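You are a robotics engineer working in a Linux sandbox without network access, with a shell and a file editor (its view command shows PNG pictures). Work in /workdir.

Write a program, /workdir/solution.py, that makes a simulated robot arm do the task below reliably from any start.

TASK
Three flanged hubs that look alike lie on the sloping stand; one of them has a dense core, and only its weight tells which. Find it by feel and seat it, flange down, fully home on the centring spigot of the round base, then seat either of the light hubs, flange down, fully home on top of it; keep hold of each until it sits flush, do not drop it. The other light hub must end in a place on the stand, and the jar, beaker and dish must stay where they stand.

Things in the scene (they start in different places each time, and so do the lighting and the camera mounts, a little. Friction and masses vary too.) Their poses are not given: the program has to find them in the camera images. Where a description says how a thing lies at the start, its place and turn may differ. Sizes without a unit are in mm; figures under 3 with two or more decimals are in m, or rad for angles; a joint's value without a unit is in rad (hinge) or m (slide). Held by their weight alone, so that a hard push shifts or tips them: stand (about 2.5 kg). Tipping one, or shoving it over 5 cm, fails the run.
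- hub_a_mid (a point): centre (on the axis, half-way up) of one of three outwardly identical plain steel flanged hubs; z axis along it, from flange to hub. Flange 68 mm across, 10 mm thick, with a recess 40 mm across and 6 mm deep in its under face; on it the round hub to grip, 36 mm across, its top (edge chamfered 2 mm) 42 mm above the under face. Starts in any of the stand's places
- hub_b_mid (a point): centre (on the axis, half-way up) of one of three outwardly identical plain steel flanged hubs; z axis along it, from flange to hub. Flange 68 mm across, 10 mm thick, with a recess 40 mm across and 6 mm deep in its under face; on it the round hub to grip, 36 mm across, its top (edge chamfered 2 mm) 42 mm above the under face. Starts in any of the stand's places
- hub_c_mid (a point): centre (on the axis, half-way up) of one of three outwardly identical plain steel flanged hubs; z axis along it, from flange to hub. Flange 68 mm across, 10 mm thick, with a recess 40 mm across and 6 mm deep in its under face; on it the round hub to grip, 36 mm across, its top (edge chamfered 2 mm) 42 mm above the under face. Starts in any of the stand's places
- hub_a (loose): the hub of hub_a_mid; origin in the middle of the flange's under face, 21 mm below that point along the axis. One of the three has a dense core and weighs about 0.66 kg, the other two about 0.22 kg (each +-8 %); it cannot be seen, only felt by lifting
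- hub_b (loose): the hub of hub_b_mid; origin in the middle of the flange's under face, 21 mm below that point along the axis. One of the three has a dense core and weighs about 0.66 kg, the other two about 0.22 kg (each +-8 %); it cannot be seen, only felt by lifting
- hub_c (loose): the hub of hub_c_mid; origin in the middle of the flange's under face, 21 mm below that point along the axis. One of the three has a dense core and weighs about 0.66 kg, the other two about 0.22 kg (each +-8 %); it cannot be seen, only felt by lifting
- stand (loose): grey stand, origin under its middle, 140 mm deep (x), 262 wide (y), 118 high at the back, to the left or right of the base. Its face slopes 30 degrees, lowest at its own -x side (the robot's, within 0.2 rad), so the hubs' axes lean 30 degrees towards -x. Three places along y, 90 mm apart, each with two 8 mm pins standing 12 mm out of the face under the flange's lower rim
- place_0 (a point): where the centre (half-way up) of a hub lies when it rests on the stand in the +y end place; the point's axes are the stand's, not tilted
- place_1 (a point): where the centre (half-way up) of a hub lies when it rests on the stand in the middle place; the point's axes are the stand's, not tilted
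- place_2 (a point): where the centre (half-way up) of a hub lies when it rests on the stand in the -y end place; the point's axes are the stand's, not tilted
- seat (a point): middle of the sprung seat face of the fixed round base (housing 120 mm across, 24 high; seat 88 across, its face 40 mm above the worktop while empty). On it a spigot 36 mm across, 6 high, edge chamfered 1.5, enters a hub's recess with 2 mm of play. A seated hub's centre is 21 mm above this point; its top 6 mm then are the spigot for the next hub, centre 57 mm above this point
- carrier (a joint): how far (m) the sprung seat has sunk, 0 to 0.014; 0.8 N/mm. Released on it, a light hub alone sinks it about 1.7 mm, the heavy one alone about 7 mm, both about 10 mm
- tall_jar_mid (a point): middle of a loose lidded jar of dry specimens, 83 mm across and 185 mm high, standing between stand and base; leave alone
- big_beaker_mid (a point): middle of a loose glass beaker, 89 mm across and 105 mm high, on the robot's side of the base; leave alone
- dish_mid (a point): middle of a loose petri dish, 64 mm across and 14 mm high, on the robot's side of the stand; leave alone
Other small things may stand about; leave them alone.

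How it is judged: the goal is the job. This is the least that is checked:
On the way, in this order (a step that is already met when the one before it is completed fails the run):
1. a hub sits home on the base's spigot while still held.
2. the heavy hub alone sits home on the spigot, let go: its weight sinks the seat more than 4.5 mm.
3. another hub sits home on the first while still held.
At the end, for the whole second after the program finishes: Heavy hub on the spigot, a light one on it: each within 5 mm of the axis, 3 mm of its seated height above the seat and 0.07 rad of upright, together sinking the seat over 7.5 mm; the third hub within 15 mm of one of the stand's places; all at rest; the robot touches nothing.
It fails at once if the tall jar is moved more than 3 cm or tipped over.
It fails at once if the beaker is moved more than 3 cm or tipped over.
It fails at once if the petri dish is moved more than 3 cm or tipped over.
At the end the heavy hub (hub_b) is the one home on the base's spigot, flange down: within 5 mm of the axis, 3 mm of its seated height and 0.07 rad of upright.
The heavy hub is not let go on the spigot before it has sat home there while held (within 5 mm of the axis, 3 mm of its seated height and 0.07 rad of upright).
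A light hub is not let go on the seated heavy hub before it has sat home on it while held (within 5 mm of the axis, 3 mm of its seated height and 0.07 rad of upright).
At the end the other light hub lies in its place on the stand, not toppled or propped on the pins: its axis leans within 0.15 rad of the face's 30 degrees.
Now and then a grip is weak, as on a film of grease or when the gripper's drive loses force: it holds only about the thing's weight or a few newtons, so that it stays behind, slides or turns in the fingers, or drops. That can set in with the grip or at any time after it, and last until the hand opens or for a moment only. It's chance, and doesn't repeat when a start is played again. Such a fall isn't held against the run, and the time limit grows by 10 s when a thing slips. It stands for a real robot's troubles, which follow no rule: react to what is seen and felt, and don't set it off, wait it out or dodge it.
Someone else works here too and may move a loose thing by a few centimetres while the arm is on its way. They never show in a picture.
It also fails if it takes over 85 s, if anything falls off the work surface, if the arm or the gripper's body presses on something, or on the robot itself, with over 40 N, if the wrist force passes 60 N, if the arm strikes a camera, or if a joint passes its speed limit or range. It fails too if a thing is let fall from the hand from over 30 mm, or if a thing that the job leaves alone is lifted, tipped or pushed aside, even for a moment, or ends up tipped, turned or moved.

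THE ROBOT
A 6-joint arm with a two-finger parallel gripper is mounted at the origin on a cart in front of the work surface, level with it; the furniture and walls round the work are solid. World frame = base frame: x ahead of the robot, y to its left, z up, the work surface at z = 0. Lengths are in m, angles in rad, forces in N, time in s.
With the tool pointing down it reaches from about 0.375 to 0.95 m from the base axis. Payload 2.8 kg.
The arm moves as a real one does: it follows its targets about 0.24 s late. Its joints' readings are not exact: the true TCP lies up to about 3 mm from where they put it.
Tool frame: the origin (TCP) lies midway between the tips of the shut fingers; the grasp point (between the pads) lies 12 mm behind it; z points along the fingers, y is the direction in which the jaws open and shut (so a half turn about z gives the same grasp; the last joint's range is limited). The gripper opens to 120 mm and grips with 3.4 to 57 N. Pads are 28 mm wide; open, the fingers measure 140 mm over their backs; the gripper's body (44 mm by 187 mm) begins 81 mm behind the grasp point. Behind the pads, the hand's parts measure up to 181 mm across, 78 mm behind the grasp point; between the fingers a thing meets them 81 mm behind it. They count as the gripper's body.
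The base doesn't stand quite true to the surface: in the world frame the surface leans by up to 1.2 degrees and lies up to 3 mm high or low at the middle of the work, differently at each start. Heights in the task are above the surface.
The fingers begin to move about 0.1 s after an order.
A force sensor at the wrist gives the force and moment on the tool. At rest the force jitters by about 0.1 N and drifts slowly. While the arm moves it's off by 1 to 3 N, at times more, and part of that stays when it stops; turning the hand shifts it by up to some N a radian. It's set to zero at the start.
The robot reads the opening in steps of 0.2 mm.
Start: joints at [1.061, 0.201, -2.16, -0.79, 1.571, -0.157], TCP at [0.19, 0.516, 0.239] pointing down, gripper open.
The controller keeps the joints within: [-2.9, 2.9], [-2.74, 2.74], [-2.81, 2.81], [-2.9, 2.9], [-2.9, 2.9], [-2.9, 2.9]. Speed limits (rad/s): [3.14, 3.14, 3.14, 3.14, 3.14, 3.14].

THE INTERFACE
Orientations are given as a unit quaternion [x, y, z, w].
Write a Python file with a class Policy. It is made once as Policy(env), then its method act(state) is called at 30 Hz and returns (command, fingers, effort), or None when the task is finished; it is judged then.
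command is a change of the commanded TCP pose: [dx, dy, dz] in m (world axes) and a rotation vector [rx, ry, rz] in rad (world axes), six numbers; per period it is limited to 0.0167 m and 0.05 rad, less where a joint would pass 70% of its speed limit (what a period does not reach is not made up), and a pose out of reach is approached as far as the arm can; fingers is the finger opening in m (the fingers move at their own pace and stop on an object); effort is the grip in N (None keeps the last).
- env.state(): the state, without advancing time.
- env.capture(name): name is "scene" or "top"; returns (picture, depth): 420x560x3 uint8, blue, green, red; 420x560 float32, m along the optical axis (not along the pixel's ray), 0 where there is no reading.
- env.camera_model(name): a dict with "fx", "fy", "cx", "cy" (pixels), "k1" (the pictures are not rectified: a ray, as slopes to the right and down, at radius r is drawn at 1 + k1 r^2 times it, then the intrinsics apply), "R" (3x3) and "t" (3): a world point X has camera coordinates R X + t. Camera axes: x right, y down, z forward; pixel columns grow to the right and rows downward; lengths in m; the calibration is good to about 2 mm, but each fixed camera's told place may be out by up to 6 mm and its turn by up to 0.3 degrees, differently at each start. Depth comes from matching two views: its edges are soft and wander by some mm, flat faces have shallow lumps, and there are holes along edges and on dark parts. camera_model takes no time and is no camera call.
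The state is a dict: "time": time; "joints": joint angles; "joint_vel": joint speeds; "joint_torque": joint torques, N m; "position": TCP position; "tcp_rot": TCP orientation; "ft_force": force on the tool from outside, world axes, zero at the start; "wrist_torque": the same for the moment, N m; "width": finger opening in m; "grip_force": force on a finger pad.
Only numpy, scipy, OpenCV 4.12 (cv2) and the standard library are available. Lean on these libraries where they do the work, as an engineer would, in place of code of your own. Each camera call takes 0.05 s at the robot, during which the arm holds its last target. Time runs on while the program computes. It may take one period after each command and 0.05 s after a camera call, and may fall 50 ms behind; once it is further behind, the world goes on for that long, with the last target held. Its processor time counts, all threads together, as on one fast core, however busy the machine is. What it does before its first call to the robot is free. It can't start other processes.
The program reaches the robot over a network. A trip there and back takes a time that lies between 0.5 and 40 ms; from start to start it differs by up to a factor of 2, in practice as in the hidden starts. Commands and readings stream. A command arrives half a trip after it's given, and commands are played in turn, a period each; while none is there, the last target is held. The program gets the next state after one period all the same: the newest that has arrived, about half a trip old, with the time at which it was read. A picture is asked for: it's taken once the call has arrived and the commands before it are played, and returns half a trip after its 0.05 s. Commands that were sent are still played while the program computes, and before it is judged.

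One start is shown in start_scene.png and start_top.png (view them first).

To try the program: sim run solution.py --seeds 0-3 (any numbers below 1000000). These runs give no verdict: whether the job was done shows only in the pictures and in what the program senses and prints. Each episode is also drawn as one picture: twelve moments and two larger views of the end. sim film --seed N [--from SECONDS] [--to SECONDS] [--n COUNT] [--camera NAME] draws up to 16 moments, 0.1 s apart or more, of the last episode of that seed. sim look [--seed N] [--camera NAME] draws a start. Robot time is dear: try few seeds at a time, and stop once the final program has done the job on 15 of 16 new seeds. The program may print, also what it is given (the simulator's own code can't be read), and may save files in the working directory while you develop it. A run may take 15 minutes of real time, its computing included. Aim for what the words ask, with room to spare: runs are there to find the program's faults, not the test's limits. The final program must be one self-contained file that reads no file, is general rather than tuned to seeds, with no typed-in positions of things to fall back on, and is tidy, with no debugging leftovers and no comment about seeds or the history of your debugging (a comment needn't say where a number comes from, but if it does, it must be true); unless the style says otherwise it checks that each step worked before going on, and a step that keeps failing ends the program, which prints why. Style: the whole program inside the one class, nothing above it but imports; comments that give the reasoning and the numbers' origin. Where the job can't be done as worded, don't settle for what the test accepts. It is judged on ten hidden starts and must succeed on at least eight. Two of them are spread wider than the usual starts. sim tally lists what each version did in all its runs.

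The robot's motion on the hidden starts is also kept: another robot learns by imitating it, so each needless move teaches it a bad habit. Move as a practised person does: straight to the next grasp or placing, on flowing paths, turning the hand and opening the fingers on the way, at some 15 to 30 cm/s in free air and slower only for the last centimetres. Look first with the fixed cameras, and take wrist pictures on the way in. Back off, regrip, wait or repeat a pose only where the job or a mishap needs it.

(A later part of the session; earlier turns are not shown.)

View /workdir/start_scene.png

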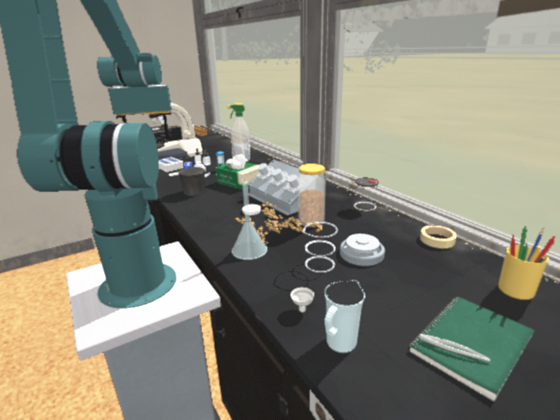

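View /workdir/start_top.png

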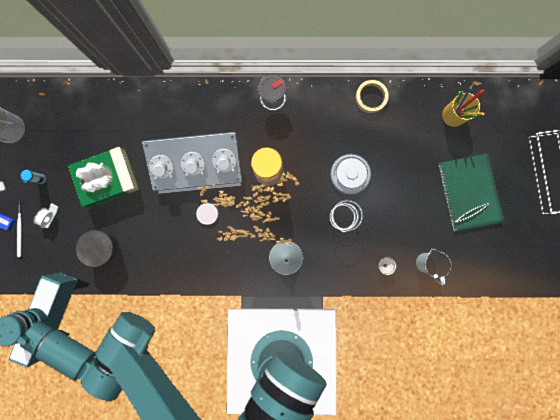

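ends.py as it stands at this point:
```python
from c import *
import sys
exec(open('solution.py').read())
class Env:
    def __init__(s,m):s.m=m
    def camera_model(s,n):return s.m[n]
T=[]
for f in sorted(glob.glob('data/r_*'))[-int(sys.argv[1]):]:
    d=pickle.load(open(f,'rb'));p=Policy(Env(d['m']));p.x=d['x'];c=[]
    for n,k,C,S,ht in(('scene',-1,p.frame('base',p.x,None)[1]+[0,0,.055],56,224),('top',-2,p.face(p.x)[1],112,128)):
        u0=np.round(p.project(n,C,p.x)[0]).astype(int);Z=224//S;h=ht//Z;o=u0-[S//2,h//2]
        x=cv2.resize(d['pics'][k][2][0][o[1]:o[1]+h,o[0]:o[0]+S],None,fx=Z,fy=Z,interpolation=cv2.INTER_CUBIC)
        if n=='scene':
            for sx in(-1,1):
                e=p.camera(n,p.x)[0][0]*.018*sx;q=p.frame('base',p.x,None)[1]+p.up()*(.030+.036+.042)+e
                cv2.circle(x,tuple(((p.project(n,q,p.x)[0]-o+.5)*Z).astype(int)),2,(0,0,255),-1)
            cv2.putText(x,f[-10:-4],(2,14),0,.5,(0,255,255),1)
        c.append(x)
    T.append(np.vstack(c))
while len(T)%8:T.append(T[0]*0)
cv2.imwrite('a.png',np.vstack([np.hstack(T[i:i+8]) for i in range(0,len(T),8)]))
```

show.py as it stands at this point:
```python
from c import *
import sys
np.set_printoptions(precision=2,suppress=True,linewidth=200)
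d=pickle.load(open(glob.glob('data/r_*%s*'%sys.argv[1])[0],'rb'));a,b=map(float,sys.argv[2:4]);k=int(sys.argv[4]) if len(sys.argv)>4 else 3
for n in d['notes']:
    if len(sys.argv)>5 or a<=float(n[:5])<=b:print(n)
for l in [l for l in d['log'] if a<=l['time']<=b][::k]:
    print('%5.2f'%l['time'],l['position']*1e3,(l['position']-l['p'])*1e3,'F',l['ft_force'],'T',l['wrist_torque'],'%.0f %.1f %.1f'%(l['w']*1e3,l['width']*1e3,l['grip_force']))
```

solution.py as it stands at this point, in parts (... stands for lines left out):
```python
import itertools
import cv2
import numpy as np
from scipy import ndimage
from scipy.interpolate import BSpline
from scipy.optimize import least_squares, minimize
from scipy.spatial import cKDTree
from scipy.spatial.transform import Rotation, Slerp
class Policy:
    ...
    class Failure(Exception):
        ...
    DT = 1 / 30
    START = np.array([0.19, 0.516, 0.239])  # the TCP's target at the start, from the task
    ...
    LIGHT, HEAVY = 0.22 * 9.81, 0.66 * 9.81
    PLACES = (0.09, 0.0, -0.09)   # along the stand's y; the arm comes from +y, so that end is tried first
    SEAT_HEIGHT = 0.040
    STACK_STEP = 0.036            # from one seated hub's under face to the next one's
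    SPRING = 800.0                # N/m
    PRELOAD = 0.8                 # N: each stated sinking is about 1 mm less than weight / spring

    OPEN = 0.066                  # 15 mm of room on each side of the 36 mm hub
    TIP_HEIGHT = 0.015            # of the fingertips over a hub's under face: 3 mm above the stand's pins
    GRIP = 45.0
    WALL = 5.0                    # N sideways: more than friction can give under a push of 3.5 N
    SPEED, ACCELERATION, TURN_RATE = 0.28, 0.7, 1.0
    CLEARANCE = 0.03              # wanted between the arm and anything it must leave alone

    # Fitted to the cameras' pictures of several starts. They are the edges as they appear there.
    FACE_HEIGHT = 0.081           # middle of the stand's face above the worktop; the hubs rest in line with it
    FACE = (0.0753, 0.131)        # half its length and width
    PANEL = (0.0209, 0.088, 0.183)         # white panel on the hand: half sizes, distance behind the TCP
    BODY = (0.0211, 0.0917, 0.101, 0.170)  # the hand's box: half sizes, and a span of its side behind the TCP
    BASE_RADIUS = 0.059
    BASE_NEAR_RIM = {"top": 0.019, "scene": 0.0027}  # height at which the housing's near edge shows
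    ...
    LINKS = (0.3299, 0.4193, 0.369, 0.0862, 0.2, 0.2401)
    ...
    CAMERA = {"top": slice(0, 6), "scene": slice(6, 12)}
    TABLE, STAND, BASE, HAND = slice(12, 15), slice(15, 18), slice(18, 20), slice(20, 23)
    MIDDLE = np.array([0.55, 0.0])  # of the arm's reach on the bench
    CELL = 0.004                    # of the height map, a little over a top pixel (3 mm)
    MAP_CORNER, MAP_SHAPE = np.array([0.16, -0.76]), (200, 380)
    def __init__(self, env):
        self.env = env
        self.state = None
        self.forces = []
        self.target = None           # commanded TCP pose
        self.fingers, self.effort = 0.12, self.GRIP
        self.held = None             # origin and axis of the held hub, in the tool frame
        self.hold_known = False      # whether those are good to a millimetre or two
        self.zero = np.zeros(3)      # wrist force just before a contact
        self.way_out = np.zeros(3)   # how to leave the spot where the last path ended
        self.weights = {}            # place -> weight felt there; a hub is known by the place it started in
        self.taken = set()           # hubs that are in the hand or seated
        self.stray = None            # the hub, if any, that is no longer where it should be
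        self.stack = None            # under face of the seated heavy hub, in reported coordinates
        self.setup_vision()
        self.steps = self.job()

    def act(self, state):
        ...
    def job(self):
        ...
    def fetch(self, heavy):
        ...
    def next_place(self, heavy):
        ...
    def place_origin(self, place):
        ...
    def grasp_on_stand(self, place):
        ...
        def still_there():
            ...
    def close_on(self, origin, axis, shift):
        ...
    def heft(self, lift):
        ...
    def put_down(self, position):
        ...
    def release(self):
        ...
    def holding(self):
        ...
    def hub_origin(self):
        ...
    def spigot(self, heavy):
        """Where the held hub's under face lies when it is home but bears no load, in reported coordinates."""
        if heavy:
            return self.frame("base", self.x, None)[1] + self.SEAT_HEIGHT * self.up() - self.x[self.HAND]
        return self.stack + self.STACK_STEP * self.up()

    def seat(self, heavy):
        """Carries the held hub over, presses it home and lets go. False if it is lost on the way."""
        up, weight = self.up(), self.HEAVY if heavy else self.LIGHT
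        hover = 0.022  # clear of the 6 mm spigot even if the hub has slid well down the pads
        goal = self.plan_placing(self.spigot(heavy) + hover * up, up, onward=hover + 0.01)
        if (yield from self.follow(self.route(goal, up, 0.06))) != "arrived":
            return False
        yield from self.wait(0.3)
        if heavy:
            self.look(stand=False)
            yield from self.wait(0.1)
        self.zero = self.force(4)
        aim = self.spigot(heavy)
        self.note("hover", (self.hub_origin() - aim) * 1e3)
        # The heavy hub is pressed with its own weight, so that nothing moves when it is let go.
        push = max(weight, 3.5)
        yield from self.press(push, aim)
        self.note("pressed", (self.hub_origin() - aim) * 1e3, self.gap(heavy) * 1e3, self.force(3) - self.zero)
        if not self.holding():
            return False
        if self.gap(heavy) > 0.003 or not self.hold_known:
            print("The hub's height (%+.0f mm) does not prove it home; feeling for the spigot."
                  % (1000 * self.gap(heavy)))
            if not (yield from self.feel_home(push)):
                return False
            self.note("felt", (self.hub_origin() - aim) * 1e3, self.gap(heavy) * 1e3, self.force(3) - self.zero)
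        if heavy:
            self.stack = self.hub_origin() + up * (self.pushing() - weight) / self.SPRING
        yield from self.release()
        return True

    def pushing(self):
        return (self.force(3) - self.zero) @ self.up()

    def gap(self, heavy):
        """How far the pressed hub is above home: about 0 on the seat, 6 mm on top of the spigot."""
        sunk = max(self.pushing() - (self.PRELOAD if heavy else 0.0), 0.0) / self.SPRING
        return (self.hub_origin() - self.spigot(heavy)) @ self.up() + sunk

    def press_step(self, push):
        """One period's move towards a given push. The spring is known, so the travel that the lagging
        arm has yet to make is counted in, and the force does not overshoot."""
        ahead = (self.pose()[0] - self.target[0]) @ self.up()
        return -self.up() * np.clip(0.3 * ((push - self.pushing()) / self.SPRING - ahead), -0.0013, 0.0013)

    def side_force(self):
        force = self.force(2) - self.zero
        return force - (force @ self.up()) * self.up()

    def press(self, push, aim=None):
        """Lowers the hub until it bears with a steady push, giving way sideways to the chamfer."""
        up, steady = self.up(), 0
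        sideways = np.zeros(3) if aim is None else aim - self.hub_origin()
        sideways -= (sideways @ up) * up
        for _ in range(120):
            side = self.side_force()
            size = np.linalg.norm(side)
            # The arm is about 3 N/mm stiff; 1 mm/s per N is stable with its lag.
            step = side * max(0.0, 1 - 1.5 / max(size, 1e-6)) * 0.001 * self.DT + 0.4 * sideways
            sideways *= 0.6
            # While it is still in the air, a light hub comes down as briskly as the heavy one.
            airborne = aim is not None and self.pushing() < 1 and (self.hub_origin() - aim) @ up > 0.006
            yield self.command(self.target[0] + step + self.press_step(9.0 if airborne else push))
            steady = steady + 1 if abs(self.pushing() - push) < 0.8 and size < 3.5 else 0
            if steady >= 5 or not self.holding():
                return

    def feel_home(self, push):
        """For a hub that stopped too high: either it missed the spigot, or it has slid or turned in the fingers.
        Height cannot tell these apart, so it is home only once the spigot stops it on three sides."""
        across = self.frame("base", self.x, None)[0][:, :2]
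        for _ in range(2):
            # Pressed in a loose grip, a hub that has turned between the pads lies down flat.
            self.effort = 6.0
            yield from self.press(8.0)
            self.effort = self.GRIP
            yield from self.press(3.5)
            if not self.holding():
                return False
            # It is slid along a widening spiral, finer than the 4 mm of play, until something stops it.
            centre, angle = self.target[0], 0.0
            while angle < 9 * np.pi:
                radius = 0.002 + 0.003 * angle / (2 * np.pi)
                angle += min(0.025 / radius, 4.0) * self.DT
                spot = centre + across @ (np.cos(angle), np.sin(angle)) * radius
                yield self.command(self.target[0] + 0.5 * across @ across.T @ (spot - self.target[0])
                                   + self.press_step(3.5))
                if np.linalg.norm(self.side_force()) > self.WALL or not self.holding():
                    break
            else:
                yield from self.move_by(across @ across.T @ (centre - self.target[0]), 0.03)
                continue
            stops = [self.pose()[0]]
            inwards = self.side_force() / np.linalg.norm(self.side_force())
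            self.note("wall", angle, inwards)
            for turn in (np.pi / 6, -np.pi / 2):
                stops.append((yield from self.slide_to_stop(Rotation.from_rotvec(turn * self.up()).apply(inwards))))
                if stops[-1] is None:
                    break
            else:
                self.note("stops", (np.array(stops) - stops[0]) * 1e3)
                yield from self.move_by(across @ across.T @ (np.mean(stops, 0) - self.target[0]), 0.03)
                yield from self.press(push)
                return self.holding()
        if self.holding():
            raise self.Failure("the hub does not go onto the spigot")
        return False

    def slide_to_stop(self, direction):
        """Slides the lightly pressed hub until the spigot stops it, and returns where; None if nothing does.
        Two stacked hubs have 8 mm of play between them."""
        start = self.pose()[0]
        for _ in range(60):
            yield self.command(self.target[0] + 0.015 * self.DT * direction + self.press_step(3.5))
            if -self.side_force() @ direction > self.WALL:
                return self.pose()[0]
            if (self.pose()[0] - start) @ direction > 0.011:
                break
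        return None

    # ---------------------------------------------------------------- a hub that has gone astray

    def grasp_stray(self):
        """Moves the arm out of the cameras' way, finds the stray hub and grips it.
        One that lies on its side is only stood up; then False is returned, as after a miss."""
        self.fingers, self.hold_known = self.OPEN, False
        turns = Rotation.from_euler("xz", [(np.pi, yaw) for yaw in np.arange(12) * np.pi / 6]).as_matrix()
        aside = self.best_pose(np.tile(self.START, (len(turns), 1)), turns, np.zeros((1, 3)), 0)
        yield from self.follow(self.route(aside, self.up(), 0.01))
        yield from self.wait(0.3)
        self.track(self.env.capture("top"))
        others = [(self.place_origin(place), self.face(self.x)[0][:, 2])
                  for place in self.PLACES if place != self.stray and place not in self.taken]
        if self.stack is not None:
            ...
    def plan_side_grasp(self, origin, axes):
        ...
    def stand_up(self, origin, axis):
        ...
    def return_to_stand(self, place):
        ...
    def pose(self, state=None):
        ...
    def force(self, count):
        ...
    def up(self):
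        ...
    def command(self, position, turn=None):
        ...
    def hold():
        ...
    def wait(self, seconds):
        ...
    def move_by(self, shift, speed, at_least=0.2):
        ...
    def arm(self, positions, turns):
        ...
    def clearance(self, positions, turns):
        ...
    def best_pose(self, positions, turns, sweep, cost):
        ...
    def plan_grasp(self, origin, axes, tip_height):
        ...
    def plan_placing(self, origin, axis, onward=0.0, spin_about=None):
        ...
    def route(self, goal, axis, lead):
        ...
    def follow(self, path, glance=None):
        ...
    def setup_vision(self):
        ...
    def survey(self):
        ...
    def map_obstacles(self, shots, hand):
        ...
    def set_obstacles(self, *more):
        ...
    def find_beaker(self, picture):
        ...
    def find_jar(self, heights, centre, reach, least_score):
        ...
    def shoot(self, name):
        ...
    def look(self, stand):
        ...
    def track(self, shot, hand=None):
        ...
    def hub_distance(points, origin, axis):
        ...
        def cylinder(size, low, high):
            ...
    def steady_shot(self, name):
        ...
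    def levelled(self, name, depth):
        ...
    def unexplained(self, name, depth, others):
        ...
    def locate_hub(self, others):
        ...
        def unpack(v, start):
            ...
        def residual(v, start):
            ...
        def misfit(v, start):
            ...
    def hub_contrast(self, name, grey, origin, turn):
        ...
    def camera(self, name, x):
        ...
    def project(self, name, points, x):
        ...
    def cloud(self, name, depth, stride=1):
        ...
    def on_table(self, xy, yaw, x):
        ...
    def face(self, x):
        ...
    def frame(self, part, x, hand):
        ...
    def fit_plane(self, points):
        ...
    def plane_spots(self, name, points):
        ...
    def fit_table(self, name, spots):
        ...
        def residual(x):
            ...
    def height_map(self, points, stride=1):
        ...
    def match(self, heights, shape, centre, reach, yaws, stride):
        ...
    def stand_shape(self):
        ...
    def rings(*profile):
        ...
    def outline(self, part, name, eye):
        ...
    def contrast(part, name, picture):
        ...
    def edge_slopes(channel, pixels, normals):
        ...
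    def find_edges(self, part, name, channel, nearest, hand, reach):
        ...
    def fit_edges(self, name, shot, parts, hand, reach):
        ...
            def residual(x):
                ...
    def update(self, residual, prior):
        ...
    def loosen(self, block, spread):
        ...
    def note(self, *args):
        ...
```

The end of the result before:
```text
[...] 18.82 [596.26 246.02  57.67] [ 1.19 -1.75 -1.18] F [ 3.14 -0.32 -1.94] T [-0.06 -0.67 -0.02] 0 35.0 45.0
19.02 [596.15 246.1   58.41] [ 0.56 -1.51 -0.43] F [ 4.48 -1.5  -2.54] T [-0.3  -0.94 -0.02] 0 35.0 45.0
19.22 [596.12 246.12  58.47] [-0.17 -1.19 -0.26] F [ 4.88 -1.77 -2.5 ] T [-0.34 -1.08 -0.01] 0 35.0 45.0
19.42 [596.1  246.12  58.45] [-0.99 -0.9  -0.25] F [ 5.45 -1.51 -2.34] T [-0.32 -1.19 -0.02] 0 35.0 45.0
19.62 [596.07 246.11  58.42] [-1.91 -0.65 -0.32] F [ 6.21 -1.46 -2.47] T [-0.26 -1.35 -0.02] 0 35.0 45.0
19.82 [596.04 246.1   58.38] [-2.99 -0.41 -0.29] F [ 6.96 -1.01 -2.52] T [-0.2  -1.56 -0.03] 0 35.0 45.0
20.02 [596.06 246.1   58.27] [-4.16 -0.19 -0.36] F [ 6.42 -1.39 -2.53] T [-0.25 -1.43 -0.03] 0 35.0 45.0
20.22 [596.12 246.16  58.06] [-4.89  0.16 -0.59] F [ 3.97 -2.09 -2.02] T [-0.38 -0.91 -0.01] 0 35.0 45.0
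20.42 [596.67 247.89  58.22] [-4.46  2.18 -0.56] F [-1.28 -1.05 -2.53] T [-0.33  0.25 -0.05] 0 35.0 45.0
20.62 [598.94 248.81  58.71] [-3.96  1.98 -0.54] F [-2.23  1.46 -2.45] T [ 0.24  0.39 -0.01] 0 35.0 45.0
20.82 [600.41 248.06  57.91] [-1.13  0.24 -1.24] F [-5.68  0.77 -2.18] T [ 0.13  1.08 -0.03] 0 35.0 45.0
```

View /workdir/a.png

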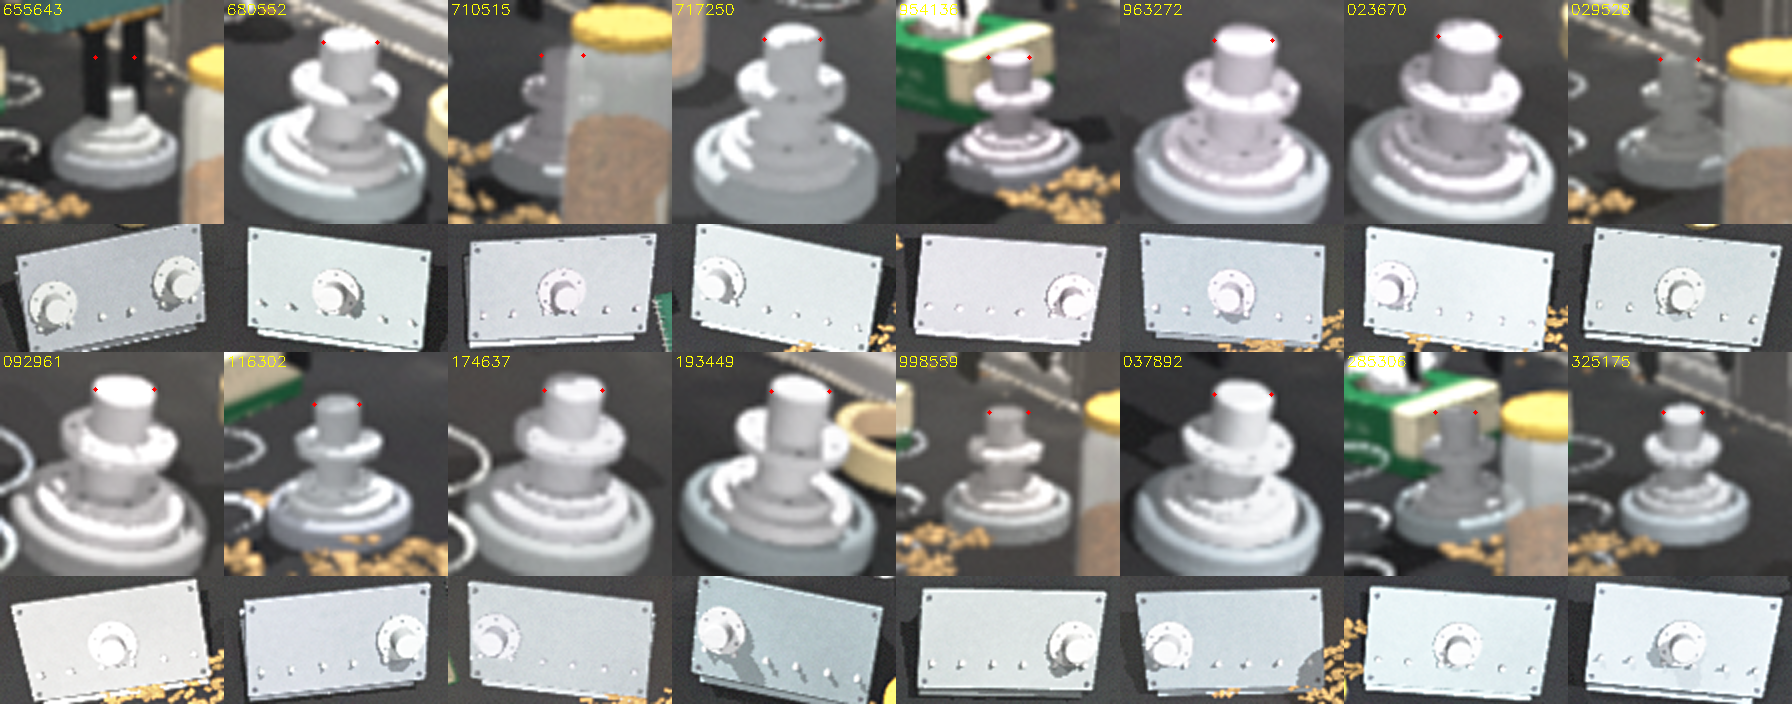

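```bash
cd /workdir; python3 - <<'E'
s=open('solution.py').read()
def rep(a,b,new):
    global s
    i=s.index(a);j=s.index(b,i);s=s[:i]+new+s[j:]
def sub(a,b):
    global s
    assert a in s,a
    s=s.replace(a,b)
rep("    def press_step(","    # ---------------------------------------------------------------- a hub that",'''    def press_step(self, push):
        """One period's move towards a given push. The spring is known, so the travel that the lagging
        arm has yet to make is counted in. Backing off is limited, lest it bounce on the spring's end stop."""
        ahead = (self.pose()[0] - self.target[0]) @ self.up()
        wanted = max((push - self.pushing()) / self.SPRING, -0.002)
        return -self.up() * np.clip(0.3 * (wanted - ahead), -0.0013, 0.0013)

    def flat(self, vector):
        return vector - (vector @ self.up()) * self.up()

    def side_force(self):
        return self.flat(self.force(2) - self.zero)

    def press(self, push, aim=None):
        """Lowers the hub, over aim if given, until it bears with a steady push, giving way sideways to the
        chamfer. False if it never does, or if it is lost."""
        steady = 0
        sideways = np.zeros(3) if aim is None else self.flat(aim - self.hub_origin())
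        for _ in range(120):
            side = self.side_force()
            # The arm is about 3 N/mm stiff; 1 mm/s per N (beyond 1.5 N of noise) is stable with its lag.
            step = side * max(0.0, 1 - 1.5 / (np.linalg.norm(side) + 1e-6)) * 0.001 * self.DT + 0.4 * sideways
            sideways *= 0.6
            # While it is still in the air, it comes down more briskly.
            airborne = aim is not None and self.pushing() < 1 and (self.hub_origin() - aim) @ self.up() > 0.006
            yield self.command(self.target[0] + step + self.press_step(9.0 if airborne else push))
            if not self.holding():
                return False
            steady = steady + 1 if self.pushing() > push - 0.8 else 0
            if steady >= (5 if np.linalg.norm(side) < 3.5 and self.pushing() < push + 1.5 else 20):
                return True
        return False

    def feel_home(self, push):
        """For a hub that stopped too high: either it missed the spigot, or it has slid or turned in the fingers.
        Height cannot tell these apart, so it is home only once the spigot stops it on three sides."""
        centre = self.pose()[0]
        for _ in range(3):
            # Pressed in a loose grip, a hub that has turned between the pads lies down flat.
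            self.effort = 5.0
            yield from self.press(6.5)
            yield from self.wait(0.3)
            self.effort = self.GRIP
            yield from self.press(self.SLIDING_PUSH)
            if (yield from self.spiral()):
                inwards = self.side_force() / np.linalg.norm(self.side_force())
                stops = [self.pose()[0]]
                # These two headings end on stops a third of a turn apart.
                for heading in Rotation.from_rotvec(np.outer((np.pi / 6, -np.pi / 2), self.up())).apply(inwards):
                    if not (yield from self.slide_to_stop(heading)):
                        break
                    stops.append(self.pose()[0])
                self.note("stops", ((np.array(stops) - stops[0]) * 1e3).ravel())
                if len(stops) == 3:
                    yield from self.move_by(self.flat(np.mean(stops, 0) - self.target[0]), 0.05)
                    return (yield from self.press(push))
            if not self.holding():
                return False
            yield from self.move_by(self.flat(centre - self.target[0]), 0.04)
        raise self.Failure("the hub does not go onto the spigot")

    def spiral(self):
        """Slides the lightly pressed hub in widening rounds, closer than the 4 mm of play, until it is stopped.
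        The arm's own friction swallows the first 3 mm or so of the radius."""
        centre, angle = self.pose()[0], 0.0
        while angle < 8 * np.pi and self.holding():
            radius = 0.0045 + 0.003 * angle / (2 * np.pi)
            angle += 0.025 / radius * self.DT
            spot = centre + radius * np.array([np.cos(angle), np.sin(angle), 0])
            yield self.command(self.target[0] + 0.5 * self.flat(spot - self.target[0])
                               + self.press_step(self.SLIDING_PUSH))
            if np.linalg.norm(self.side_force()) > self.WALL:
                return True
        return False

    def slide_to_stop(self, heading):
        """Slides the lightly pressed hub until the spigot stops it. False if nothing does within the
        8 mm of play that two stacked hubs have, and a little more."""
        start = self.pose()[0]
        for tick in range(60):
            spot = start + (0.002 + 0.012 * tick * self.DT) * heading
            yield self.command(self.target[0] + 0.5 * self.flat(spot - self.target[0])
                               + self.press_step(self.SLIDING_PUSH))
            if tick > 8 and -self.side_force() @ heading > self.WALL:
                return True
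            if (self.pose()[0] - start) @ heading > 0.011:
                break
        return False

''')
sub("    WALL = 5.0                    # N sideways: more than friction can give under a push of 3.5 N","    SLIDING_PUSH = 3.5            # N: keeps a hub on the seat without reaching the spring's end stop\n    WALL = 5.0                    # N sideways: more than friction gives under that push")
rep("        push = max(weight, 3.5)","        if heavy:\n            self.stack",'''        push = max(weight, self.SLIDING_PUSH)
        bearing = yield from self.press(push, aim)
        self.note("pressed", (self.hub_origin() - aim) * 1e3, self.gap(heavy) * 1e3, self.force(3) - self.zero)
        if not self.holding():
            return False
        if not (bearing and self.hold_known and self.gap(heavy) < 0.003):
            print("The hub's height (%+.0f mm) does not prove it home; feeling for the spigot."
                  % (1000 * self.gap(heavy)))
            if not (yield from self.feel_home(push)):
                if self.holding():
                    raise self.Failure("the hub does not come to bear on the seat")
                return False
            self.note("felt", (self.hub_origin() - aim) * 1e3, self.gap(heavy) * 1e3, self.force(3) - self.zero)
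''')
open('solution.py','w').write(s)
E
(cat solution.py wrap.py; echo "MODES=['drop']"; cat inj.py) > dev2.py;  sim run dev2.py --seeds 40-47 | grep -v "drawn\|glance\|at grasp"
```

```text
seed 40: stopped at 85.00 s: out of time (85.0 s, 5.78 s of it while the program computed)
  peaks (forces smoothed over 0.04 s; joint_speed as a share of its limit): {'wrist_N': 7.22, 'joint_speed': 0.31}
  printed:
    MODE drop
     5.67 weighed [ 0.2 -0.3 -1.9] 2.158
     8.98 weighed [-0.2 -0.1 -5.9] 6.475
     9.45 DROP True [ 594.1 -297.5  126.9]
    The hub slipped out of the fingers.
    13.85 fits [(-8.12, 13), (-7.77, 142), (-7.75, 145)]
    The hub lies at [ 456. -217.    8.] mm, tilted by 14 degrees.
    24.46 fits [(-8.13, 14), (-7.86, 137), (-7.56, 152)]
    The hub lies at [ 456. -217.    9.] mm, tilted by 14 degrees.
    34.92 fits [(-8.0, 7), (-7.76, 140), (-7.63, 167)]
    The hub lies at [ 456. -216.    9.] mm, tilted by 8 degrees.
    45.77 fits [(-8.17, 13), (-7.67, 144), (-7.86, 137)]
    The hub lies at [ 456. -217.    9.] mm, tilted by 14 degrees.
    56.60 fits [(-8.21, 9), (-7.56, 142), (-7.87, 140)]
    The hub lies at [ 457. -218.    8.] mm, tilted by 9 degrees.
    67.17 fits [(-8.11, 13), (-7.8, 137), (-7.82, 139)]
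    The hub lies at [ 456. -217.    9.] mm, tilted by 13 degrees.
    77.84 fits [(-8.15, 12), (-7.85, 137), (-7.69, 167)]
    The hub lies at [ 456. -217.    8.] mm, tilted by 13 degrees.
seed 41: ran (28.94 s, 0.38 s of it while the program computed)
  peaks (forces smoothed over 0.04 s; joint_speed as a share of its limit): {'wrist_N': 14.51, 'joint_speed': 0.57}
  printed:
    MODE drop
     3.80 weighed [-0.1  0.  -2.2] 2.158
     7.04 weighed [ 0.7  0.1 -6.3] 6.475
    12.03 pressed [ 0.3 -0.5 -6.5] 0.569 [-2.9  2.1  6.4]
    17.02 weighed [ 0.2 -0.  -2.6] 2.158
    17.45 DROP False [462.7 106.2 119.2]
    21.42 pressed [ 0.4 -0.8  5.9] 11.883 [-1.6  1.6  4.8]
    The hub's height (+12 mm) does not prove it home; feeling for the spigot.
    25.62 stops [ 0.   0.   0.   0.9  1.6  0.1  1.2  1.  -0. ]
    26.48 felt [-1.1  1.3  5.1] 15.744 [4.6 2.7 8.4]
    Done: both hubs are seated.
    /workdir/data/r_1799225583896.pkl
seed 42: ran (39.58 s, 1.31 s of it while the program computed)
  peaks (forces smoothed over 0.04 s; joint_speed as a share of its limit): {'wrist_N': 14.67, 'joint_speed': 0.51}
  printed:
    MODE drop
     4.30 weighed [ 0.1 -0.1 -2.4] 2.158
     7.68 weighed [ 0.4  0.5 -6.2] 6.475
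    12.37 pressed [ 0.1 -0.5 -6.9] 0.014 [-2.   2.   6.4]
    16.35 weighed [ 0.4 -0.6 -2. ] 2.158
    18.02 DROP False [ 566.4 -215.3  216.1]
    The hub slipped out of the fingers.
    22.78 fits [(-8.83, 20), (-7.92, 130), (-8.15, 135)]
    The hub lies at [ 545. -295.   11.] mm, tilted by 21 degrees.
    29.70 weighed [-0.3  0.5 -1.7] 2.158
    32.87 pressed [-0.1  0.1 -1.2] 3.234 [-1.   1.5  3.6]
    The hub's height (+3 mm) does not prove it home; feeling for the spigot.
    36.13 stops [ 0.   0.   0.  -0.4  0.3 -0.1  0.  -1.6  0.1]
    37.03 felt [-1.4 -0.3 -3.4] 3.054 [-0.3 -2.9  5.1]
    Done: both hubs are seated.
    /workdir/data/r_1799225610311.pkl
seed 43: ran (39.82 s, 0.85 s of it while the program computed)
  peaks (forces smoothed over 0.04 s; joint_speed as a share of its limit): {'wrist_N': 13.09, 'joint_speed': 0.4}
  printed:
    MODE drop
     3.97 weighed [-0.  -0.1 -1.8] 2.158
     7.35 weighed [-0.   0.3 -6.3] 6.475
    12.27 pressed [ 0.3 -0.5 -4.9] 2.267 [-1.7  2.2  6.6]
    16.55 weighed [ 0.1  0.3 -2.1] 2.158
    17.85 DROP False [516.1 -29.7 260.1]
    The hub slipped out of the fingers.
    22.35 fits [(-8.58, 5), (-7.95, 139), (-7.64, 118)]
    The hub lies at [ 529. -111.    5.] mm, tilted by 6 degrees.
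    28.77 weighed [ 0.2 -0.  -1.8] 2.158
    32.17 pressed [ 1.8 -1.9 -0. ] 3.588 [ 0.8 -0.7  2.9]
    The hub's height (+4 mm) does not prove it home; feeling for the spigot.
    36.38 stops [ 0.   0.   0.   1.5 -2.2 -0.1  1.2 -4.9  0.1]
    37.31 felt [  1.5  -4.3 -12.5] 2.237 [ 0.8  0.  11.8]
    Done: both hubs are seated.
    /workdir/data/r_1799225725010.pkl
seed 44: ran (38.64 s, 1.54 s of it while the program computed)
  peaks (forces smoothed over 0.04 s; joint_speed as a share of its limit): {'wrist_N': 14.07, 'joint_speed': 0.49}
  printed:
    MODE drop
     4.14 weighed [ 0.4 -0.2 -2.7] 2.158
     7.53 weighed [ 0.1 -0.2 -5.9] 6.475
    12.14 pressed [ 0.3 -0.3 -6.5] 0.678 [-2.7  2.2  6.5]
    16.19 weighed [ 0.1 -0.4 -2.1] 2.158
    16.69 DROP False [534.8  45.7 125.8]
    The hub slipped out of the fingers.
    20.79 fits [(-8.91, 4), (-8.23, 128), (-8.3, 129)]
    The hub lies at [ 466. -235.    5.] mm, tilted by 4 degrees.
    28.33 weighed [-0.2 -0.1 -1.6] 2.158
    31.50 pressed [ 0.8 -0.7 -1.1] 3.130 [-0.8  0.6  3.3]
    The hub's height (+3 mm) does not prove it home; feeling for the spigot.
    35.67 stops [ 0.   0.   0.   2.5  1.9  0.7  5.8 -0.2 -0.5]
    36.20 felt [ 3.5 -0.8 -3.8] 2.007 [1.5 2.7 4.7]
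    Done: both hubs are seated.
    /workdir/data/r_1799225819191.pkl
seed 45: ran (44.65 s, 0.66 s of it while the program computed)
  peaks (forces smoothed over 0.04 s; joint_speed as a share of its limit): {'wrist_N': 11.17, 'joint_speed': 0.36}
  printed:
    MODE drop
     3.98 weighed [ 0.2  0.4 -2.1] 2.158
     7.33 weighed [ 0.3 -0.  -2.3] 2.158
    10.81 weighed [ 0.2  0.2 -7.3] 6.475
    13.14 DROP True [ 546.5 -285.   156.7]
    14.16 pressed [ 0.8  0.1 22.8] 22.759 [ 0.1 -0.   0. ]
    The hub slipped out of the fingers.
    18.49 fits [(-7.81, 13), (-7.76, 29), (-7.76, 20)]
    The hub lies at [ 555. -295.   33.] mm, tilted by 0 degrees.
    25.04 weighed [-0.2  0.2 -7.6] 6.475
    28.23 pressed [-0.5  0.  -7.4] -0.753 [-2.3  1.5  6.2]
    The hub's height (-1 mm) does not prove it home; feeling for the spigot.
    31.67 stops [ 0.   0.   0.   4.1 -0.2 -0.2  1.9 -3.7 -1.5]
    33.00 felt [ 2.1  2.3 -7.4] -0.583 [ 0.2 -2.9  6.2]
    37.58 weighed [ 0.6  0.3 -1.9] 2.158
    42.11 pressed [ 0.9 -0.9 -2.8] 1.256 [-0.5  0.5  3.2]
    Done: both hubs are seated.
    /workdir/data/r_1799225835638.pkl
seed 46: ran (36.83 s, 1.07 s of it while the program computed)
  peaks (forces smoothed over 0.04 s; joint_speed as a share of its limit): {'wrist_N': 17.48, 'joint_speed': 0.55}
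  printed:
    MODE drop
     3.73 weighed [ 0.3 -0.2 -6.6] 6.475
     9.03 pressed [ 0.6 -0.5 -8.2] -1.429 [-1.9  0.8  6.2]
    13.45 weighed [ 0.4 -0.  -2.4] 2.158
    15.12 DROP False [479.9 -86.7 264.9]
    The hub slipped out of the fingers.
    19.65 fits [(-8.03, 132), (-8.61, 6), (-7.98, 130)]
    The hub lies at [ 491. -105.    2.] mm, tilted by 6 degrees.
    26.03 weighed [-0.2 -0.3 -2.1] 2.158
    29.03 pressed [ 2.  -2.2  0.4] 4.925 [-1.1  0.5  3.7]
    The hub's height (+5 mm) does not prove it home; feeling for the spigot.
    33.37 stops [ 0.   0.   0.   2.8 -2.1  0.   2.7 -2.6  0.1]
    34.33 felt [ 1.9 -4.3 -5.5] 6.845 [-1.  -0.7  9.9]
    Done: both hubs are seated.
    /workdir/data/r_1799225913151.pkl
seed 47: ran (37.26 s, 0.88 s of it while the program computed)
  peaks (forces smoothed over 0.04 s; joint_speed as a share of its limit): {'wrist_N': 9.17, 'joint_speed': 0.48}
  printed:
    MODE drop
     4.10 weighed [ 0.2  0.2 -6.8] 6.475
     9.49 pressed [ 0.3 -0.1 -7.6] -0.472 [-2.6  2.3  6.5]
    13.97 weighed [ 0.4 -0.  -2.5] 2.158
    15.70 DROP False [ 591.4 -192.5  163. ]
    The hub slipped out of the fingers.
    20.63 fits [(-8.43, 5), (-7.79, 123), (-8.09, 136)]
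    The hub lies at [ 572. -282.    4.] mm, tilted by 6 degrees.
    27.61 weighed [-0.1 -0.2 -2. ] 2.158
    30.41 pressed [ 0.3 -0.2  2.3] 8.284 [-1.1  1.1  4.8]
    The hub's height (+8 mm) does not prove it home; feeling for the spigot.
    34.17 stops [ 0.   0.   0.   3.5 -0.8  0.8  0.  -4.2  0.3]
    34.77 felt [-2.1 -1.8  2.5] 8.317 [2.9 0.7 4.7]
    Done: both hubs are seated.
    /workdir/data/r_1799226044417.pkl
8 run
```

```bash
cd /workdir; python3 ends.py 7; python3 show.py 583896 21 27 4 | cut -c1-125;python3 show.py 725010 32 37.5 4 | cut -c1-125; sim film --seed 40 --from 14 --to 24 --n 12
```

View /workdir/a.png

```text
21.42 pressed [ 0.4 -0.8  5.9] 11.883 [-1.6  1.6  4.8]
25.62 stops [ 0.   0.   0.   0.9  1.6  0.1  1.2  1.  -0. ]
26.48 felt [-1.1  1.3  5.1] 15.744 [4.6 2.7 8.4]
21.02 [ 464.93 -304.68  107.91] [0.12 0.45 8.34] F [-0.25 -0.88 -1.74] T [-0.01 -0.01 -0.  ] 0 34.8 45.0
21.15 [ 464.98 -304.96  103.81] [0.16 0.25 8.54] F [ 0.03 -0.48 -1.4 ] T [ 0.   -0.01 -0.  ] 0 34.8 45.0
21.28 [ 465.19 -305.26   99.92] [ 0.39 -0.11  2.46] F [-1.51  1.44  1.79] T [ 0.27  0.32 -0.01] 0 34.8 45.0
21.42 [ 465.21 -305.32   97.26] [ 0.5  -0.24 -0.13] F [-1.35  1.04  3.35] T [0.29 0.32 0.  ] 0 34.8 45.0
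21.55 [ 465.17 -305.2    97.25] [ 0.47 -0.11  1.17] F [-0.81  0.55  3.36] T [ 0.18  0.12 -0.  ] 0 35.8 5.0
21.68 [ 465.19 -305.24   97.28] [ 0.49 -0.15  1.49] F [-1.22  0.78  4.06] T [ 0.23  0.21 -0.  ] 0 35.8 5.0
21.82 [ 465.23 -305.3    96.6 ] [ 0.55 -0.23  0.46] F [-1.89  1.28  6.23] T [ 0.36  0.39 -0.01] 0 35.8 5.0
21.95 [ 465.21 -305.37   96.43] [ 0.74 -0.51 -1.47] F [-2.81  2.14  8.59] T [ 0.5   0.63 -0.03] 0 35.8 5.0
22.08 [ 465.19 -305.35   96.43] [ 0.94 -0.68 -1.86] F [-2.5   1.94  8.31] T [ 0.44  0.55 -0.03] 0 35.8 5.0
22.22 [ 465.15 -305.3    96.43] [ 1.05 -0.77 -1.96] F [-1.88  1.6   8.31] T [ 0.34  0.41 -0.03] 0 35.8 5.0
22.35 [ 465.11 -305.25   96.43] [ 1.08 -0.79 -1.98] F [-1.2   0.79  8.41] T [ 0.22  0.26 -0.03] 0 35.8 5.0
22.48 [ 465.09 -305.21   96.43] [ 1.06 -0.75 -1.98] F [-0.64  0.46  8.36] T [ 0.13  0.14 -0.03] 0 35.8 5.0
22.62 [ 465.07 -305.2    96.43] [ 1.04 -0.74 -1.98] F [-0.59  0.25  8.23] T [ 0.09  0.09 -0.02] 0 35.8 5.0
22.75 [ 465.1  -305.19   96.45] [ 1.07 -0.73 -1.98] F [-0.23  0.13  8.28] T [ 0.08  0.05 -0.03] 0 35.2 45.3
22.88 [ 465.11 -305.2    96.48] [ 1.08 -0.74 -1.98] F [-0.61  0.19  8.66] T [ 0.1   0.08 -0.03] 0 35.0 45.0
23.02 [ 465.11 -305.21   96.48] [ 1.07 -0.74 -1.98] F [-0.48  0.39  8.68] T [ 0.1   0.09 -0.04] 0 35.0 45.0
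23.15 [ 465.11 -305.2    96.47] [ 1.08 -0.74 -1.99] F [-0.5   0.24  8.5 ] T [ 0.1   0.08 -0.03] 0 35.0 45.0
23.28 [ 465.11 -305.2    96.47] [ 1.08 -0.74 -1.99] F [-0.55  0.31  8.62] T [ 0.1   0.09 -0.03] 0 35.0 45.0
23.42 [ 465.1  -305.2    96.47] [-2.98 -1.24 -1.98] F [-0.47  0.24  8.63] T [ 0.11  0.08 -0.03] 0 35.0 45.0
23.55 [ 465.1  -305.2    96.47] [-2.84 -3.75 -1.94] F [-0.48  0.26  8.56] T [ 0.11  0.09 -0.03] 0 35.0 45.0
23.68 [ 465.1  -305.2    96.47] [-0.05 -5.07 -1.92] F [-0.42  0.1   8.68] T [ 0.1   0.09 -0.01] 0 35.0 45.0
23.82 [ 465.11 -305.2    96.47] [ 3.07 -4.41 -1.93] F [-0.55  0.18  8.68] T [0.09 0.1  0.05] 0 35.0 45.0
23.95 [ 464.82 -304.88   96.52] [ 4.97 -1.75 -1.94] F [ 4.   -3.18  6.64] T [-0.64 -0.9   0.01] 0 35.0 45.0
24.08 [ 463.45 -303.72   96.49] [ 4.15  2.58 -2.04] F [ 3.33 -3.28  6.2 ] T [-0.65 -0.87 -0.01] 0 35.0 45.0
24.22 [ 462.9  -303.63   96.46] [ 2.4   5.66 -2.11] F [4.85 0.15 6.99] T [ 0.05 -1.18  0.02] 0 35.0 45.0
24.35 [ 462.58 -304.1    96.45] [-2.01 -2.   -1.98] F [5.24 4.42 9.9 ] T [ 0.97 -1.24  0.06] 0 35.0 45.0
24.48 [ 462.55 -304.16   96.45] [-3.35 -3.57 -1.94] F [5.18 4.67 9.82] T [ 1.   -1.21  0.06] 0 35.0 45.0
24.62 [ 462.63 -303.88   96.44] [-4.41 -4.46 -1.93] F [4.28 1.33 8.24] T [ 0.31 -0.98  0.08] 0 35.0 45.0
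24.75 [ 462.71 -303.61   96.46] [-5.45 -5.33 -1.9 ] F [ 2.27 -2.71  7.16] T [-0.52 -0.62  0.03] 0 35.0 45.0
24.88 [ 462.82 -303.46   96.49] [-6.47 -6.31 -1.87] F [ 0.24 -3.87  6.94] T [-0.77 -0.07  0.  ] 0 35.0 45.0
25.02 [ 462.96 -303.24   96.55] [-7.45 -7.23 -1.85] F [-1.92 -5.17  6.94] T [-1.    0.45 -0.01] 0 35.0 45.0
25.15 [ 463.71 -302.16   96.53] [-4.04 -2.56 -1.95] F [-3.09 -4.38  6.44] T [-0.93  0.69 -0.02] 0 35.0 45.0
25.28 [ 464.16 -301.66   96.58] [-0.62  3.3  -2.03] F [-3.37 -4.79  5.46] T [-1.02  0.81 -0.02] 0 35.0 45.0
25.42 [ 464.09 -301.89   96.54] [-0.9   4.85 -2.1 ] F [-2.3  -2.86  5.48] T [-0.62  0.52 -0.02] 0 35.0 45.0
25.55 [ 463.98 -302.52   96.44] [-1.42  5.78 -2.15] F [-0.29  3.    7.91] T [0.65 0.   0.  ] 0 35.0 45.0
25.68 [ 464.04 -303.03   96.45] [-0.47  2.74 -2.08] F [-2.04  7.53 11.87] T [ 1.59  0.44 -0.02] 0 35.0 45.0
25.82 [ 464.12 -303.73   96.53] [ 0.64 -1.08 -1.96] F [-0.93  6.84  9.97] T [1.52 0.15 0.01] 0 35.0 45.0
25.95 [ 464.12 -303.69   96.52] [ 0.75 -1.8  -1.96] F [-0.83  6.92  9.79] T [1.48 0.17 0.  ] 0 35.0 45.0
26.08 [ 464.04 -303.53   96.49] [ 0.73 -2.36 -1.98] F [0.78 5.77 9.33] T [ 1.23 -0.21  0.02] 0 35.0 45.0
26.22 [ 463.91 -303.28   96.44] [ 0.42 -2.58 -1.98] F [3.28 3.5  8.76] T [ 0.8  -0.84  0.04] 0 35.0 45.0
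26.35 [ 463.85 -303.19   96.46] [-0.01 -2.81 -1.95] F [4.62 2.66 7.09] T [ 0.57 -1.14  0.07] 0 35.0 45.0
26.48 [ 463.69 -303.26   96.47] [-0.51 -3.08 -1.95] F [4.59 1.97 6.85] T [ 0.48 -1.11  0.06] 66 35.0 45.0
26.62 [ 463.61 -303.31   96.44] [-0.59 -3.13 -1.97] F [5.38 2.17 5.17] T [ 0.4  -1.08  0.04] 66 35.2 2.2
26.75 [ 460.99 -302.53   94.74] [ -3.21  -2.46 -10.13] F [0.58 0.38 0.95] T [ 0.02 -0.    0.01] 66 60.4 0.0
26.88 [ 462.33 -301.64   96.82] [ -1.87  -1.95 -30.06] F [ 0.55  0.   -0.45] T [ 0.   -0.04 -0.  ] 66 65.7 0.0
32.17 pressed [ 1.8 -1.9 -0. ] 3.588 [ 0.8 -0.7  2.9]
36.38 stops [ 0.   0.   0.   1.5 -2.2 -0.1  1.2 -4.9  0.1]
37.31 felt [  1.5  -4.3 -12.5] 2.237 [ 0.8  0.  11.8]
32.01 [ 542.55 -271.54   97.14] [ 1.39 -1.01  1.08] F [-0.27  1.01  1.  ] T [-0.23  0.24  0.06] 0 35.6 44.3
32.14 [ 542.47 -271.36   96.94] [ 1.31 -0.82  0.78] F [ 1.   -0.02  1.12] T [-0.44 -0.1  -0.09] 0 35.6 44.2
32.27 [ 541.95 -270.99   96.4 ] [ 0.77 -0.43  3.2 ] F [0.5  0.53 1.64] T [-0.37 -0.05 -0.06] 0 36.3 4.9
32.41 [ 541.67 -270.86   95.41] [ 0.49 -0.3   3.01] F [-0.03  0.81  2.58] T [-0.14  0.3   0.05] 0 36.0 4.8
32.54 [ 541.24 -270.54   93.34] [0.05 0.02 3.12] F [0.46 0.28 1.43] T [-0.36  0.   -0.05] 0 35.8 5.0
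32.67 [ 541.25 -270.53   91.97] [0.05 0.04 3.28] F [0.66 0.21 1.4 ] T [-0.38 -0.02 -0.06] 0 35.8 5.0
32.81 [ 541.26 -270.52   90.25] [0.05 0.06 3.26] F [0.55 0.37 1.61] T [-0.41 -0.07 -0.08] 0 35.8 5.0
32.94 [ 541.31 -270.54   88.66] [0.1  0.05 3.12] F [0.59 0.53 1.71] T [-0.34 -0.05 -0.06] 0 35.8 5.3
33.08 [ 541.37 -270.57   87.15] [0.15 0.02 2.56] F [-0.01  0.64  2.66] T [-0.25  0.01 -0.02] 0 35.8 5.8
33.21 [ 541.4  -270.59   85.79] [0.18 0.   1.4 ] F [-0.3   0.54  4.07] T [-0.18  0.06  0.01] 0 35.8 6.2
33.34 [ 541.43 -270.6    84.82] [ 0.21 -0.01  0.46] F [-0.37  0.65  4.53] T [-0.11  0.09  0.03] 0 35.8 6.6
33.48 [ 541.48 -270.62   84.51] [ 0.26 -0.03  0.2 ] F [-1.45  0.87  6.24] T [0.06 0.24 0.1 ] 0 35.8 7.4
33.61 [ 541.51 -270.63   84.43] [ 0.29 -0.04  0.13] F [-2.17  1.11  7.35] T [0.21 0.34 0.17] 0 35.8 8.0
33.74 [ 541.52 -270.64   84.41] [ 0.38 -0.07 -0.97] F [-2.43  1.24  7.89] T [0.26 0.39 0.2 ] 0 35.8 8.2
33.88 [ 541.52 -270.64   84.41] [ 0.55 -0.12 -1.75] F [-2.45  1.35  7.63] T [0.27 0.39 0.2 ] 0 35.8 8.7
34.01 [ 541.51 -270.64   84.41] [ 0.67 -0.14 -1.94] F [-2.23  1.01  7.77] T [0.22 0.34 0.18] 0 35.8 8.5
34.14 [ 541.5  -270.62   84.41] [ 0.77 -0.14 -1.98] F [-1.9   0.57  7.64] T [0.17 0.27 0.14] 0 35.8 8.5
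34.27 [ 541.49 -270.6    84.41] [ 0.79 -0.12 -1.99] F [-1.48  0.38  7.59] T [0.09 0.2  0.11] 0 35.8 8.5
34.41 [ 541.47 -270.59   84.41] [-3.05 -1.06 -2.01] F [-1.21  0.31  7.51] T [0.05 0.14 0.08] 0 35.8 8.5
34.54 [ 541.47 -270.58   84.41] [-2.85 -3.7  -2.  ] F [-1.15  0.1   7.57] T [0.04 0.13 0.07] 0 35.8 8.5
34.67 [ 541.47 -270.58   84.41] [-0.05 -5.03 -1.98] F [-0.98  0.22  7.57] T [0.04 0.13 0.08] 0 35.8 8.4
34.81 [ 541.51 -270.55   84.42] [ 3.1  -4.34 -1.96] F [-0.94  0.31  7.72] T [0.05 0.09 0.06] 0 35.8 8.5
34.94 [ 541.46 -269.87   84.48] [ 5.25 -1.32 -1.94] F [ 3.99 -1.64  6.85] T [-0.42 -0.81 -0.37] 0 35.8 8.3
35.08 [ 540.61 -268.87   84.39] [-0.75  0.58 -2.02] F [ 4.52 -2.24  8.03] T [-0.38 -0.97 -0.42] 0 35.8 8.5
35.21 [ 539.84 -268.66   84.38] [-4.63  0.65 -2.04] F [ 4.07 -0.29  8.36] T [ 0.02 -0.88 -0.32] 0 35.8 8.7
35.34 [ 539.86 -268.75   84.37] [-6.31  0.6  -2.04] F [2.93 0.63 8.25] T [ 0.14 -0.64 -0.21] 0 35.8 8.5
35.48 [ 539.85 -269.87   84.33] [-7.92 -0.47 -2.06] F [-4.21  3.42  8.78] T [0.7  0.74 0.39] 0 35.8 8.6
35.61 [ 541.01 -271.16   84.41] [-8.36 -1.7  -2.01] F [-4.01  2.22  7.22] T [0.44 0.64 0.3 ] 0 35.8 8.4
35.74 [ 542.52 -271.39   84.32] [-3.49 -0.1  -2.07] F [-6.27  2.89  9.62] T [0.72 1.1  0.53] 0 35.6 9.1
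35.88 [ 543.66 -271.68   84.27] [ 2.58  2.32 -2.01] F [-6.87  2.42 10.21] T [0.72 1.26 0.59] 0 37.7 8.4
36.01 [ 543.54 -271.62   84.26] [ 3.57  3.82 -2.01] F [-7.01  2.68 10.65] T [0.77 1.24 0.59] 0 37.5 8.4
36.14 [ 542.66 -273.2    84.25] [ 3.55  3.6  -2.01] F [-6.12  3.87 11.27] T [0.98 1.1  0.57] 0 37.1 8.6
36.27 [ 542.32 -274.02   84.37] [ 4.07  4.14 -1.95] F [-3.24  5.9  13.43] T [1.65 0.58 0.62] 0 35.0 48.1
36.41 [ 542.18 -274.14   84.51] [ 3.71  3.55 -1.88] F [1.59 7.29 8.89] T [ 1.55 -0.36  0.18] 0 35.2 47.8
36.54 [ 542.   -274.44   84.6 ] [ 0.74 -1.76 -1.79] F [3.35 8.59 9.18] T [ 1.85 -0.77  0.03] 0 35.2 47.7
36.67 [ 541.99 -274.45   84.6 ] [-0.08 -3.34 -1.88] F [3.31 8.56 9.32] T [ 1.84 -0.77  0.03] 0 35.2 47.7
36.81 [ 541.92 -274.29   84.57] [-0.59 -3.94 -1.98] F [4.77 6.13 8.72] T [ 1.32 -1.14 -0.15] 0 35.2 47.9
36.94 [ 542.04 -274.     84.49] [-0.91 -4.03 -2.01] F [4.45 3.05 8.92] T [ 0.67 -0.99 -0.17] 0 35.2 48.2
37.08 [ 542.12 -273.9    84.47] [-1.11 -4.07 -2.01] F [2.82 1.7  9.29] T [ 0.42 -0.66 -0.08] 0 35.2 48.3
37.21 [ 542.17 -273.84   84.45] [-1.1  -4.03 -2.  ] F [1.24 0.86 9.92] T [ 0.3  -0.43 -0.01] 0 35.2 48.3
37.34 [ 542.2  -273.81   84.44] [-1.07 -4.   -2.  ] F [ 0.81  0.41 10.11] T [ 0.24 -0.31  0.02] 66 35.2 48.3
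37.48 [ 541.97 -273.78   84.28] [-1.31 -3.97 -2.16] F [-0.99  0.89 10.63] T [0.37 0.05 0.07] 66 37.1 5.2
picture: /workdir/pics/part_1_40.png
```

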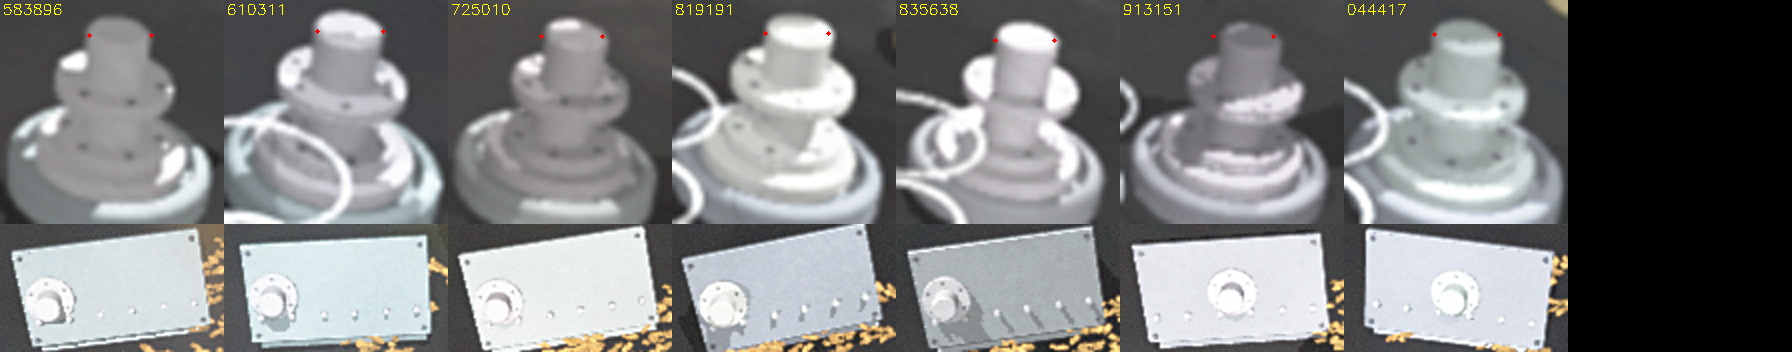

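View /workdir/pics/part_1_40.png

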